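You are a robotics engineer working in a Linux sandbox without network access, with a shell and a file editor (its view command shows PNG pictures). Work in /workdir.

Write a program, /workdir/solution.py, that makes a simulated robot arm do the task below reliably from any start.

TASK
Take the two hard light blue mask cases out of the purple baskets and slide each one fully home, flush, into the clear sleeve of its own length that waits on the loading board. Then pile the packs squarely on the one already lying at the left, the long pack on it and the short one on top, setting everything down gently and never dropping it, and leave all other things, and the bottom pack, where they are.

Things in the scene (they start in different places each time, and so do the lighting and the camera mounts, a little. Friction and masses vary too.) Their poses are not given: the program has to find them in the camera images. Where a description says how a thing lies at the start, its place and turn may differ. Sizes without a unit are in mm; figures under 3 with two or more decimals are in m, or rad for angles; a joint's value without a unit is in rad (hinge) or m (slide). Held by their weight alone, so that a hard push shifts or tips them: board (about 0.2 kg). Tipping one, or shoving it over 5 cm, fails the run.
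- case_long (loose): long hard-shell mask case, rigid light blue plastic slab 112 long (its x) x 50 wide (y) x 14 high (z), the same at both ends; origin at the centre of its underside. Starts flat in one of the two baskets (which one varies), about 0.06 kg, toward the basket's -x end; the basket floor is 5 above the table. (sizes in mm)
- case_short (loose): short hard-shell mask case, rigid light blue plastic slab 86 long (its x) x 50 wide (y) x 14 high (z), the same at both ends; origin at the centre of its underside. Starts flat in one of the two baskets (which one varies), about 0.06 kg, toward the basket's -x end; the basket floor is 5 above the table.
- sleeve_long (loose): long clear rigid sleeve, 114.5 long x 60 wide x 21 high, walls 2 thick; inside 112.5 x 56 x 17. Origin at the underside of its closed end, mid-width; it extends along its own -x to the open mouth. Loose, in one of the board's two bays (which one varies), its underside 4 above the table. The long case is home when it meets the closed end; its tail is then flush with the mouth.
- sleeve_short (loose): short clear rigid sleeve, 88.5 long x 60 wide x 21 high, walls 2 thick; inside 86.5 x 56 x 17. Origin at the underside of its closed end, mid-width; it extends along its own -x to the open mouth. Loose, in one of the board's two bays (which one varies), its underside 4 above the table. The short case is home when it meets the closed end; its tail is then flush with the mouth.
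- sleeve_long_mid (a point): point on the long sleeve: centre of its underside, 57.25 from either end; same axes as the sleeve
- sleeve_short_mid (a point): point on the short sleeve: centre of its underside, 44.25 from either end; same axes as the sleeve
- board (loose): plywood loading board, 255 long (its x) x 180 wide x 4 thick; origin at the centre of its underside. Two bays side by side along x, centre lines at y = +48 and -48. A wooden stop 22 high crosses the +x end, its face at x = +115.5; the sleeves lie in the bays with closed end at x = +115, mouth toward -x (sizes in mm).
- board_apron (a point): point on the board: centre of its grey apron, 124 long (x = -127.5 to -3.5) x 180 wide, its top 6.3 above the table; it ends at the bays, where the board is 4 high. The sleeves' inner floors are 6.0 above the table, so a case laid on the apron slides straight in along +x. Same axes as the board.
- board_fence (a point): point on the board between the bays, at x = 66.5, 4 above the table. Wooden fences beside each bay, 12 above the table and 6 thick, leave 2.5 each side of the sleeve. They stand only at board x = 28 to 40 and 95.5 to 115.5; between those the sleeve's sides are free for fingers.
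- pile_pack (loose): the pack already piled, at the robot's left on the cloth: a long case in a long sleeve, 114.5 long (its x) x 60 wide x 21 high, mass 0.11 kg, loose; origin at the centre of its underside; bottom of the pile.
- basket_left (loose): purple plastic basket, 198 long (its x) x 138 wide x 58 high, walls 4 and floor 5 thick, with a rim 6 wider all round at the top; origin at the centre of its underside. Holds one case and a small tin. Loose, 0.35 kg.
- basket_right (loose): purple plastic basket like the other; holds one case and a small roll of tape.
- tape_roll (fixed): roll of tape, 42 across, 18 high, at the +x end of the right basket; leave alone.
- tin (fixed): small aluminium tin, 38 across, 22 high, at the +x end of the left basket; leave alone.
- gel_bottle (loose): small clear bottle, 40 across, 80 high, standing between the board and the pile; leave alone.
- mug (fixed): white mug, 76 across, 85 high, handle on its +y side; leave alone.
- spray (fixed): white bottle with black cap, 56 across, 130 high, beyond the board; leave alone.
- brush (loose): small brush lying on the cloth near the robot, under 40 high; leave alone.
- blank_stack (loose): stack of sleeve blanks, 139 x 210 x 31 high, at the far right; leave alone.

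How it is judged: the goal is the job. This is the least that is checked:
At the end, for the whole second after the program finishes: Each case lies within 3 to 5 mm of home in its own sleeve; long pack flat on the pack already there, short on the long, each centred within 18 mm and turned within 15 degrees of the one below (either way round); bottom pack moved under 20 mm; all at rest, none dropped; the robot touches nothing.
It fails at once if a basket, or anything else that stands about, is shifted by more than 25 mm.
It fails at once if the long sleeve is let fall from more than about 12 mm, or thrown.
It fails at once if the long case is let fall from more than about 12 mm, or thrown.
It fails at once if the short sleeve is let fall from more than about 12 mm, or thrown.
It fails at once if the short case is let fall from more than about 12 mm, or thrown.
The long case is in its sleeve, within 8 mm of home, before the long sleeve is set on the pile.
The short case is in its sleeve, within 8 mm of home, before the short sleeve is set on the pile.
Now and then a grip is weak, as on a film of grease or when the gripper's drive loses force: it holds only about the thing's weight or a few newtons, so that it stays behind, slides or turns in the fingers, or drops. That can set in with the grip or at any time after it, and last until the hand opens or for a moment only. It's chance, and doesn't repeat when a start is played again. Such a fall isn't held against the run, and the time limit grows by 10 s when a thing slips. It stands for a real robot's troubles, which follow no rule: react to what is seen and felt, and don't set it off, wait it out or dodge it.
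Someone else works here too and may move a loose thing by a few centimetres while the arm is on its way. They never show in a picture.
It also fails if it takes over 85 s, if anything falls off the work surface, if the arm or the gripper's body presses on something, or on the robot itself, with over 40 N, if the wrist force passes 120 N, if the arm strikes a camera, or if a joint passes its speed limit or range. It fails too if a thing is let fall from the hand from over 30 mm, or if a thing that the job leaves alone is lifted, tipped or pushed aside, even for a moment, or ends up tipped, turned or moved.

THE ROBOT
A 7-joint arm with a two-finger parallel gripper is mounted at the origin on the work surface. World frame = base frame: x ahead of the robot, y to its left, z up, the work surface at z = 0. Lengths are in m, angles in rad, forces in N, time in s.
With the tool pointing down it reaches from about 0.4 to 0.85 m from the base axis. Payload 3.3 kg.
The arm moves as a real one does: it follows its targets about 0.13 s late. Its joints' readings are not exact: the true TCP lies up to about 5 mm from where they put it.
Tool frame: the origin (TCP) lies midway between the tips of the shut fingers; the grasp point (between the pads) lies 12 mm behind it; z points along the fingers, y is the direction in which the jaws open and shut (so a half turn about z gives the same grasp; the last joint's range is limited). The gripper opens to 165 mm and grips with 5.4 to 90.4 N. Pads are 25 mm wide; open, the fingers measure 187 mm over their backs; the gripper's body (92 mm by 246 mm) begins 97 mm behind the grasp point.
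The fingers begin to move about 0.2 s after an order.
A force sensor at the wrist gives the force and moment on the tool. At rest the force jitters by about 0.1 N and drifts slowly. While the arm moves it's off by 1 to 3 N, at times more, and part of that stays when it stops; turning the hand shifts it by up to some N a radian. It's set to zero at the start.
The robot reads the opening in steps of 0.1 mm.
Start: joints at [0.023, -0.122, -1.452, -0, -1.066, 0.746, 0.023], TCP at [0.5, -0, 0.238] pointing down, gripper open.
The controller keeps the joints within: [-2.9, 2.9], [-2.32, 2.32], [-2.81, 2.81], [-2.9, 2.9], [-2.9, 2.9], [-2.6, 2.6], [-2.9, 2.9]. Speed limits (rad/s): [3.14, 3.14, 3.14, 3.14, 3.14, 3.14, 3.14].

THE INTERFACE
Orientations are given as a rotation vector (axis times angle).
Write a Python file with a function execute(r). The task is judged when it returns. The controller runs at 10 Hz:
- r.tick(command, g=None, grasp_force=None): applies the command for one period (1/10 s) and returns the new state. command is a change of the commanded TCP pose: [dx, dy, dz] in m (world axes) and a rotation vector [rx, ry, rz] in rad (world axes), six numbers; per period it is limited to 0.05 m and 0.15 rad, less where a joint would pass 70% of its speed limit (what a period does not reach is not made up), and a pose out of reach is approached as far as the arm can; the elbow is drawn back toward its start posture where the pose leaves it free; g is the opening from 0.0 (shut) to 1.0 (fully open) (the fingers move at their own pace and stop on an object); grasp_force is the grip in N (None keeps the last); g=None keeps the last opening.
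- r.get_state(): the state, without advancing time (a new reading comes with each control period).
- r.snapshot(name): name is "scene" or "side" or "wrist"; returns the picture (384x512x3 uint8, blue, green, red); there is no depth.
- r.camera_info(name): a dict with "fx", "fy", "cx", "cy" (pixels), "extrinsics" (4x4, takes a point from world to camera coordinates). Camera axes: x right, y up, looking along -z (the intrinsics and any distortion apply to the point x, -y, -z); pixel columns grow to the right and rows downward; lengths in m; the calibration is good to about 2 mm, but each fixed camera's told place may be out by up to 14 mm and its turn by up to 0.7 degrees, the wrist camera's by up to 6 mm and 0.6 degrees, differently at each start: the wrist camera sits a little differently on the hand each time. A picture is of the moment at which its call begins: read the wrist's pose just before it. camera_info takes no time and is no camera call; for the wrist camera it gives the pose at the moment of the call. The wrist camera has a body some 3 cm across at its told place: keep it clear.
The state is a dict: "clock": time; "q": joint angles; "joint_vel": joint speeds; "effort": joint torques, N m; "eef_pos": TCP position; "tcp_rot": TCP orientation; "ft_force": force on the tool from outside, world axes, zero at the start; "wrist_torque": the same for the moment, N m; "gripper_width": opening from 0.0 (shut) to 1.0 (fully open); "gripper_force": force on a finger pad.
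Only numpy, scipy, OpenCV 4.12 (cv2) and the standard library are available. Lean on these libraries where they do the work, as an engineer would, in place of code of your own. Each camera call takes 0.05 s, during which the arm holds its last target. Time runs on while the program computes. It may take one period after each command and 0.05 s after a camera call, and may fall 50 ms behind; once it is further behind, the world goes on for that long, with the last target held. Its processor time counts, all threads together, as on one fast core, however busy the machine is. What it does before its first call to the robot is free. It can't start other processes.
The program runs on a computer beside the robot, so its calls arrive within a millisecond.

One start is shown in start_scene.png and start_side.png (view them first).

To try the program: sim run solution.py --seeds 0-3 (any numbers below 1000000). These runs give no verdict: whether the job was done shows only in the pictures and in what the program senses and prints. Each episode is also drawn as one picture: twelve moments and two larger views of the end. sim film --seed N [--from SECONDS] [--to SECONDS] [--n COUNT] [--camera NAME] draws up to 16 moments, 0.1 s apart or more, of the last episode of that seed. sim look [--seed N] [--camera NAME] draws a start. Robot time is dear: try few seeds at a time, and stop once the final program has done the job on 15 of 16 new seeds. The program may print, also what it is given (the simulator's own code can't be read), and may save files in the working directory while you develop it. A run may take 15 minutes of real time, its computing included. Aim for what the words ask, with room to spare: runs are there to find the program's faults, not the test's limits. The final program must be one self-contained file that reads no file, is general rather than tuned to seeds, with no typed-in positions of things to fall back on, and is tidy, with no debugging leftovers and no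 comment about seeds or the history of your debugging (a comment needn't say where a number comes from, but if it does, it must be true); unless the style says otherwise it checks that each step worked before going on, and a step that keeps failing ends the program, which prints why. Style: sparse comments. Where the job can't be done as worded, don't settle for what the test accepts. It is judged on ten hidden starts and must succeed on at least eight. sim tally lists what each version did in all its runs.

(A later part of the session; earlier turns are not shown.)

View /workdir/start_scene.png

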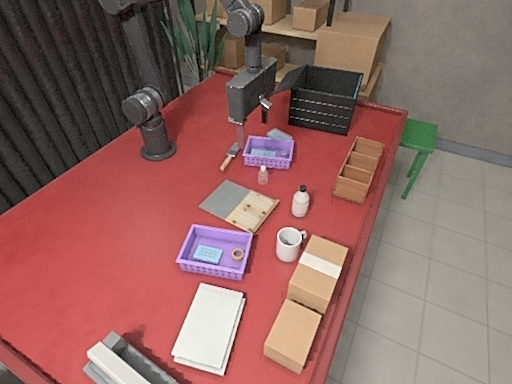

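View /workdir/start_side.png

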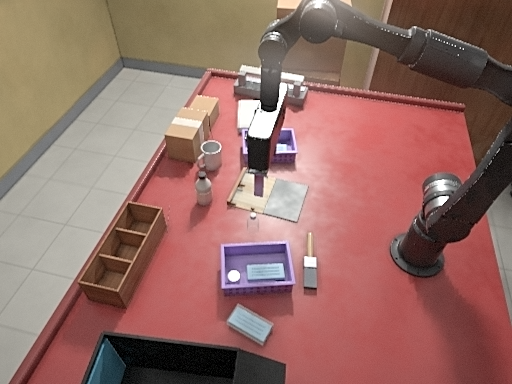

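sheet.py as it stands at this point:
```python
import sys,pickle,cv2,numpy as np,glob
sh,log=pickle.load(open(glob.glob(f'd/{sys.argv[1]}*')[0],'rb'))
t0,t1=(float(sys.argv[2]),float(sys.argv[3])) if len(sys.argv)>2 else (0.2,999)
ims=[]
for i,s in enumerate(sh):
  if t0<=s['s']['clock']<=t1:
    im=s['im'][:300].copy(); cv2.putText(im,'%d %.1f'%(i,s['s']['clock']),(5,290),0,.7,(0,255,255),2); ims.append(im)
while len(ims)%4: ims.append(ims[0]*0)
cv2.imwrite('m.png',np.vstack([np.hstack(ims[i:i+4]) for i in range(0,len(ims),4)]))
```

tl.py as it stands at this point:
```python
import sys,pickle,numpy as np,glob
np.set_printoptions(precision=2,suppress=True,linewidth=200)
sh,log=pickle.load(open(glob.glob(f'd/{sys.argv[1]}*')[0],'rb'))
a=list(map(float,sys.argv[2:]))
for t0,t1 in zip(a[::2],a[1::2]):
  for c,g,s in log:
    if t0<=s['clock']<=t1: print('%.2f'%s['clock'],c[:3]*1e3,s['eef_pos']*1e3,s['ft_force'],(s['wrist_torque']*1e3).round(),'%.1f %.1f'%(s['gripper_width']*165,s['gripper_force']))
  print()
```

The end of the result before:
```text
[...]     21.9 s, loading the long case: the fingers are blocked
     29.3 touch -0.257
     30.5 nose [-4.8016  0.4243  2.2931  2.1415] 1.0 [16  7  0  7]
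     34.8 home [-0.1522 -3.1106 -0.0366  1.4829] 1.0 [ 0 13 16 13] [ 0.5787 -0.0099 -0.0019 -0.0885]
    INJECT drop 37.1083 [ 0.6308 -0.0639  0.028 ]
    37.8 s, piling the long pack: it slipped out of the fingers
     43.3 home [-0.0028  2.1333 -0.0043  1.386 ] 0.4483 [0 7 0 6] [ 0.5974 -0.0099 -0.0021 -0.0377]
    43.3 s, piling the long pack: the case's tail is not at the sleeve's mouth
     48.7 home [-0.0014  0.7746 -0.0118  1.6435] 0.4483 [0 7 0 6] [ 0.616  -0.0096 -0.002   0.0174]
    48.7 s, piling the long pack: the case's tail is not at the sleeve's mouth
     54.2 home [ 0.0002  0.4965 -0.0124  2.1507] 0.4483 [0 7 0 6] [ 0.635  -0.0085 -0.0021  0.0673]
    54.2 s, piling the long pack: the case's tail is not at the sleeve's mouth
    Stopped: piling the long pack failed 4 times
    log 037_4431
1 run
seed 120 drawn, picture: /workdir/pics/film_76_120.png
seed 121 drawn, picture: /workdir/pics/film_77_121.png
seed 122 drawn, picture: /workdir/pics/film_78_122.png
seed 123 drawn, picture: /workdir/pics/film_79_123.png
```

```bash
cd /workdir; python3 sheet.py 035 12 32; cp m.png m1.png; python3 sheet.py 036 28 38; cp m.png m2.png;  python3 sheet.py 037 14 44; cp m.png m3.png; python3 -c "
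import cv2,numpy as np
cv2.imwrite('m.png',np.vstack([cv2.imread(f'm{i}.png') for i in (1,2)]))"; grep -A14 'seed 122' o.txt | grep 'case B' | cut -c1-300; python3 tl.py 035 19 23 | cut -c1-110;  python3 tl.py 036 33.9 34.6 | cut -c1-110; python3 tl.py 037 15.9 21 | cut -c1-110
```

View /workdir/m.png

View /workdir/m3.png

```text
      7.2 case Blob(pose=([0.4971, 0.3099, 0.017 , 0.3666]), length=0.11062873899936676, width=0.051028333604335785, whole=np.True_) Fit(pose=([0.4965, 0.3113, 0.003 , 0.3623]), support=(0.9056603773584906), counts=([16, 37, 16, 27])) -0.0091 0.8491
      7.7 case Blob(pose=([ 0.3677, -0.2781,  0.0171, -0.2645]), length=0.11112619191408157, width=0.0519213043153286, whole=np.True_) Fit(pose=([ 0.3682, -0.2765,  0.0031, -0.2652]), support=(1.0), counts=([16, 37, 16, 37])) 0.0003 1.0
19.07 [ 0.2   0.16 -3.35] [444.64  14.16  21.33] [ 0.48 -0.67 -0.52] [  5.   7. -15.] 49.5 30.0
19.18 [ 0.2   0.31 -3.41] [444.83  14.01  17.95] [-0.12 -0.48 -0.35] [-0.  7. -9.] 49.5 30.0
19.27 [ 0.16  0.38 -3.46] [445.04  14.02  14.56] [-0.32 -0.41 -0.69] [ 3. 13.  1.] 49.5 30.0
19.38 [0. 0. 0.] [445.04  14.04  11.61] [-0.73 -0.76  0.38] [23.  3. -7.] 49.5 30.0
19.48 [0. 0. 0.] [445.64  14.01  11.24] [-0.79 -0.47  3.96] [60. 43. -3.] 49.5 30.0
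19.57 [0.   0.   2.03] [445.9   14.01  11.26] [-0.64 -0.69  3.78] [41. 24. -8.] 49.5 30.0
19.68 [-0.23  0.37 -0.37] [445.9   14.02  11.22] [-0.18 -0.67  1.89] [-75. -45.  -2.] 49.9 6.0
19.77 [-0.23  0.37  0.18] [445.92  14.03  11.22] [-0.34 -0.52  1.62] [-60. -51.  -4.] 49.9 6.0
19.88 [-0.24  0.36  0.36] [445.76  14.05  11.17] [ 0.08 -0.4   0.35] [ -5. -36.  -8.] 49.9 2.5
19.98 [-0.18  0.36 -1.5 ] [445.07  14.66  11.11] [ 0.11 -0.68  0.22] [-18.  -9.  -8.] 49.9 2.4
20.07 [ 0.06  0.14 -1.5 ] [444.5   15.26  11.12] [ 0.44 -0.74 -0.16] [-15. -13. -14.] 49.9 2.4
20.18 [ 0.26 -0.07 -1.5 ] [444.09  15.59  10.71] [ 0.13 -0.38  0.45] [-18. -17. -12.] 49.9 2.4
20.27 [ 0.41 -0.18 -1.5 ] [443.83  15.67   9.36] [ 0.09 -0.53  0.4 ] [-17.  26. -11.] 49.9 2.4
20.38 [ 0.49 -0.21 -1.5 ] [444.51  15.71   7.61] [-0.12 -0.67  0.19] [-32.  24. -13.] 49.9 2.4
20.48 [ 0.26 -0.23 -1.5 ] [445.13  15.83   5.86] [-0.15 -0.54  0.51] [-20.  13. -12.] 49.9 2.4
20.57 [ 0.04 -0.27 -1.5 ] [445.54  15.96   4.21] [-0.56 -0.46  8.25] [113. 152.   2.] 49.9 8.0
20.68 [0.   0.   3.47] [446.79  15.92   4.22] [ 0.15 -0.15  7.28] [175.  39.   2.] 49.9 3.9
20.77 [0. 0. 3.] [446.72  15.91   4.26] [ 0.22 -0.21  4.1 ] [105.  -1.  -8.] 49.9 2.2
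20.88 [0. 0. 0.] [445.74  15.86   4.67] [ 0.21 -0.11 -0.67] [ 30.   3. -10.] 49.9 0.3
20.98 [0. 0. 0.] [443.84  15.69   5.64] [-0.15  0.13 -0.13] [28. 52. -2.] 49.9 1.1
21.07 [0. 0. 0.] [444.53  15.58   6.62] [ 0.04 -0.26  0.1 ] [23. 18. -6.] 49.9 2.4
21.18 [0. 0. 0.] [445.2   15.42   7.48] [-0.07 -0.27  0.04] [ 3.  8. -5.] 63.5 0.0
21.27 [0. 0. 0.] [445.6   15.26   8.  ] [-0.09 -0.42  0.33] [ 7.  1. -5.] 67.5 0.0
21.38 [-9.99 -0.36 -0.  ] [445.97  15.14   9.29] [-0.12  0.06  0.16] [-10.   0.  -6.] 67.9 0.0
21.48 [-9.99 -0.36 -0.  ] [440.71  14.71  10.46] [ 0.33 -0.25  0.69] [ 15. -34.  -7.] 68.1 0.0
21.57 [0. 0. 0.] [429.14  14.2    9.94] [-3.01 -1.04  0.79] [ -4. 264. -14.] 68.1 0.0
21.68 [0. 0. 0.] [426.43  14.4    9.37] [ 0.09 -0.4  -0.22] [  1.  32. -13.] 68.1 0.0
21.77 [0. 0. 0.] [426.28  14.63   9.13] [ 0.12 -0.22  0.1 ] [  9.  20. -11.] 68.1 0.0
21.88 [0. 0. 0.] [426.08  14.68   8.84] [ 0.12 -0.03 -0.02] [-5. 14. -7.] 51.6 0.0
21.98 [0. 0. 0.] [426.09  14.68   8.85] [-0.19 -0.36  1.44] [-4. 54. -9.] 49.6 30.0
22.07 [0. 0. 0.] [426.06  14.68   8.82] [-0.33 -0.44  2.03] [ 5. 65. -6.] 49.6 30.0
22.23 [-0.22 -1.82  0.29] [426.05  14.69   8.81] [-0.14 -0.12  1.84] [43. 34. -3.] 49.6 30.0
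22.32 [ 2.29 -0.03 -0.21] [426.1   14.42   8.84] [0.28 0.36 2.13] [67.  3. -8.] 49.6 30.0
22.43 [ 2.29 -0.38 -0.09] [426.43  13.88   8.8 ] [-1.68  0.6   8.83] [206. 333.  15.] 49.6 30.0
22.52 [-5.32  1.    0.09] [427.23  13.6    8.82] [-0.64 -0.21  7.23] [ 91. 112.   1.] 49.6 30.0
22.62 [0. 0. 0.] [427.22  13.63   8.82] [ 0.3  -0.43  1.93] [  9. -30.   6.] 49.6 30.0
22.73 [0. 0. 0.] [427.24  13.63   8.84] [ 0.43 -0.42  2.79] [  5. -16.  -1.] 49.6 30.0
22.82 [0. 0. 0.] [425.63  13.43   8.34] [ 0.26 -0.35  0.22] [ 8. -8. -4.] 63.4 0.0
22.93 [0. 0. 0.] [424.06  13.2    8.12] [ 0.09 -0.56 -0.11] [ 15. -11. -12.] 67.5 0.0

33.91 [ 0. -0. -4.] [405.98 176.98  37.39] [-0.34 -0.03 -1.79] [-694.  200.    3.] 131.4 0.0
34.01 [0. 0. 0.] [406.52 177.67  30.74] [-0.17  0.43 -0.5 ] [-671.  175.    2.] 131.4 0.0
34.11 [0. 0. 0.] [407.25 178.13  29.16] [-0.04  0.59 -0.2 ] [-637.  156.   -6.] 131.4 0.0
34.21 [-0.04  0.25 -3.58] [407.82 178.44  28.54] [-0.13  0.79  0.7 ] [-619.  148.  -10.] 131.4 0.0
34.31 [-0.24  0.15 -3.36] [407.73 178.7   25.9 ] [-0.17  0.21  0.34] [-637.  163.   -4.] 131.4 0.0
34.41 [-0.21  0.05 -3.35] [407.41 179.    22.62] [-2.15 -0.53  7.14] [-370. -135.   46.] 131.4 3.8
34.51 [0.28 0.15 5.92] [408.76 179.94  22.14] [-1.96 -0.01  9.3 ] [-143. -298.   38.] 131.4 4.5

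15.96 [-0.06  0.19 -3.41] [513.57 -51.99  21.46] [-0.19 -0.19 -0.6 ] [6. 7. 3.] 49.5 30.0
16.06 [-0.03  0.04 -3.4 ] [513.48 -51.51  18.01] [-0.36 -0.1  -0.5 ] [15.  9. -6.] 49.5 30.0
16.16 [-0.04 -0.09 -3.43] [513.45 -51.27  14.6 ] [ 0.26  0.06 -0.75] [-5.  8. -6.] 49.5 30.0
16.26 [0. 0. 0.] [513.39 -51.18  12.08] [-0.8  -0.13  5.21] [-151.  279.   -4.] 49.5 30.0
16.36 [0. 0. 0.] [513.68 -51.21  12.08] [-1.55  0.19  7.69] [-176.  431.   -9.] 49.5 30.0
16.46 [0.   0.   2.72] [513.81 -51.22  12.1 ] [-1.61  0.03  7.58] [-178.  384.   -6.] 49.5 30.0
16.56 [-0.13 -0.21 -0.61] [513.93 -51.21  12.04] [-0.54 -0.02  5.08] [ 17. 140.  -1.] 49.8 6.0
16.66 [-0.17 -0.22  0.12] [513.88 -51.18  12.04] [-0.61  0.11  4.74] [ 18. 122. -60.] 49.8 6.0
16.76 [-0.16 -0.23  0.36] [513.83 -51.19  11.95] [ 0.15 -0.21  0.33] [-29.  -4. -15.] 49.8 6.0
16.86 [-0.14 -0.22 -1.5 ] [513.78 -51.24  11.9 ] [0.4  0.01 0.55] [  5. -28. -12.] 49.8 6.0
16.96 [-0.12 -0.21 -1.5 ] [513.77 -51.2   11.84] [ 0.32 -0.21  0.68] [ 11. -25.  -9.] 49.8 6.0
17.06 [-0.12 -0.22 -1.5 ] [513.5  -51.21  11.08] [ 0.47 -0.07  0.79] [ 33. -23. -15.] 49.9 6.0
17.16 [-0.02 -0.22 -1.5 ] [512.96 -51.19   9.53] [ 0.07 -0.1   0.52] [ 54. -24.  -7.] 49.9 6.0
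17.26 [ 0.17 -0.23 -1.5 ] [512.49 -51.22   7.79] [0.33 0.2  0.22] [ 92. -14.  -0.] 49.9 6.0
17.36 [ 0.33 -0.21 -1.5 ] [512.16 -51.88   6.12] [ 0.01 -0.04  0.51] [ 84. -13.   5.] 49.9 6.0
17.46 [ 0.45  0.02 -1.5 ] [512.33 -52.44   4.44] [ 0.2  -0.18  0.49] [98. 31. -1.] 49.9 6.2
17.56 [ 0.39  0.21 -1.5 ] [514.26 -52.97   4.35] [-0.78 -0.34 10.76] [338. 155.   3.] 49.9 9.7
17.66 [0.   0.   4.28] [515.34 -53.08   4.29] [ 0.   -0.05 10.93] [340.  91.   7.] 49.9 8.5
17.76 [0. 0. 3.] [515.36 -53.08   4.38] [0.43 0.02 6.25] [227. -12.  -4.] 49.9 6.7
17.86 [0. 0. 0.] [514.84 -53.1    4.49] [ 0.26 -0.02  0.33] [ 43. -53.  -5.] 49.9 6.7
17.96 [0. 0. 0.] [512.45 -52.93   4.68] [ 0.12 -0.04 -0.84] [  4. -12.  -4.] 49.9 6.0
18.06 [0. 0. 0.] [511.21 -52.81   5.48] [ 0.2   0.28 -1.15] [ 13.  22. -10.] 49.9 6.0
18.16 [0. 0. 0.] [512.34 -52.91   6.71] [ 0.02 -0.3  -0.22] [-4. -1. -4.] 63.5 0.0
18.26 [0. 0. 0.] [512.87 -52.94   7.47] [ 0.33 -0.39 -0.55] [ 2.  6. -7.] 67.5 0.0
18.36 [-9.96  0.93  0.  ] [513.43 -53.02   8.87] [0.56 0.25 0.32] [ 1. -5.  3.] 67.9 0.0
18.46 [-9.96  0.93  0.  ] [509.06 -52.88  10.2 ] [ 0.49 -0.85 -0.7 ] [  3. -38.   3.] 68.1 0.0
18.56 [0. 0. 0.] [497.3  -51.94   9.71] [-2.29 -0.16  0.24] [ 24. 267.   2.] 68.1 0.0
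18.66 [0. 0. 0.] [494.54 -51.62   9.15] [ 0.04 -0.2  -0.29] [ 9. 39. -1.] 68.1 0.0
18.76 [0. 0. 0.] [494.35 -51.56   8.92] [ 0.07 -0.06 -0.38] [ 2. 16. -5.] 68.1 0.0
18.86 [0. 0. 0.] [494.12 -51.51   8.6 ] [-0.09 -0.28 -0.38] [ 1. 12. -2.] 51.6 0.0
18.96 [0. 0. 0.] [494.13 -51.48   8.59] [-0.09 -0.33  1.03] [-15.  43.  -1.] 49.6 30.0
19.06 [0. 0. 0.] [494.11 -51.5    8.56] [-0.16 -0.33  1.26] [-5. 56.  2.] 49.6 30.0
19.21 [-0.12  1.48  0.43] [494.13 -51.52   8.58] [ 0.13 -0.46  0.93] [-6.  1.  0.] 49.6 30.0
19.31 [ 2.75  0.26 -0.07] [494.08 -51.48   8.54] [-0.06 -0.14  0.55] [ -1. -25.  -6.] 49.6 30.0
19.41 [2.79 0.5  0.07] [494.57 -50.74   8.55] [-1.52 -0.99  4.07] [-139.  207.  -19.] 49.6 30.0
19.51 [3.41 0.25 0.11] [496.97 -49.9    8.58] [-1.76 -0.47  2.98] [-18. 202.  -1.] 49.6 30.0
19.61 [ 3.61 -0.14  0.1 ] [500.92 -49.21   8.58] [-0.83 -0.47  2.05] [-83. 152. -18.] 49.6 30.0
19.71 [ 3.26 -0.48  0.1 ] [504.83 -48.92   8.61] [-0.23 -0.58  1.5 ] [-54. 137. -12.] 49.6 30.0
19.81 [ 2.93 -0.68  0.09] [507.83 -49.07   8.6 ] [-1.22  0.23  1.61] [-58. 169.  -2.] 49.6 30.0
19.91 [0. 0. 0.] [511.58 -49.2    8.62] [ 0.37 -0.41  0.16] [-37.  16. -10.] 49.6 30.0
20.01 [0. 0. 0.] [512.22 -49.24   8.66] [-0.11 -0.42  0.08] [-32.  50.  -7.] 49.6 30.0
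20.11 [0. 0. 0.] [512.53 -49.21   8.73] [ 0.   -0.41 -0.34] [5. 7. 0.] 63.4 0.0
20.21 [0. 0. 0.] [512.67 -49.23   8.9 ] [ 0.1  -0.33 -0.17] [ 5.  7. -3.] 67.5 0.0
20.31 [-12.9    0.94   0.  ] [513.08 -49.38   9.22] [-0.07 -0.42 -0.55] [-12.   2.   8.] 67.9 0.0
20.41 [-12.9    0.94   0.  ] [505.27 -48.95   9.83] [0.68 0.05 0.59] [  3. -38.  -4.] 68.1 0.0
20.51 [-12.9    0.94   0.  ] [490.91 -48.02   9.5 ] [ 1.05 -0.71 -0.27] [ 2.  3. -0.] 68.1 0.0
20.61 [-12.9    0.94   0.  ] [476.66 -47.05   9.51] [ 0.09 -0.95  0.73] [ 1. 14. -8.] 68.1 0.0
20.71 [-0.26 -0.37 -0.73] [465.28 -46.15   9.5 ] [-1.9  -0.57  0.55] [ 18. 170.  -3.] 68.1 0.0
20.81 [0. 0. 0.] [461.9  -45.61   8.98] [ 0.06 -0.26 -0.21] [10. 52. -7.] 68.1 0.0
20.91 [0. 0. 0.] [461.39 -45.31   8.65] [ 0.19 -0.34 -0.15] [ 5. 24. -7.] 51.6 0.0
```

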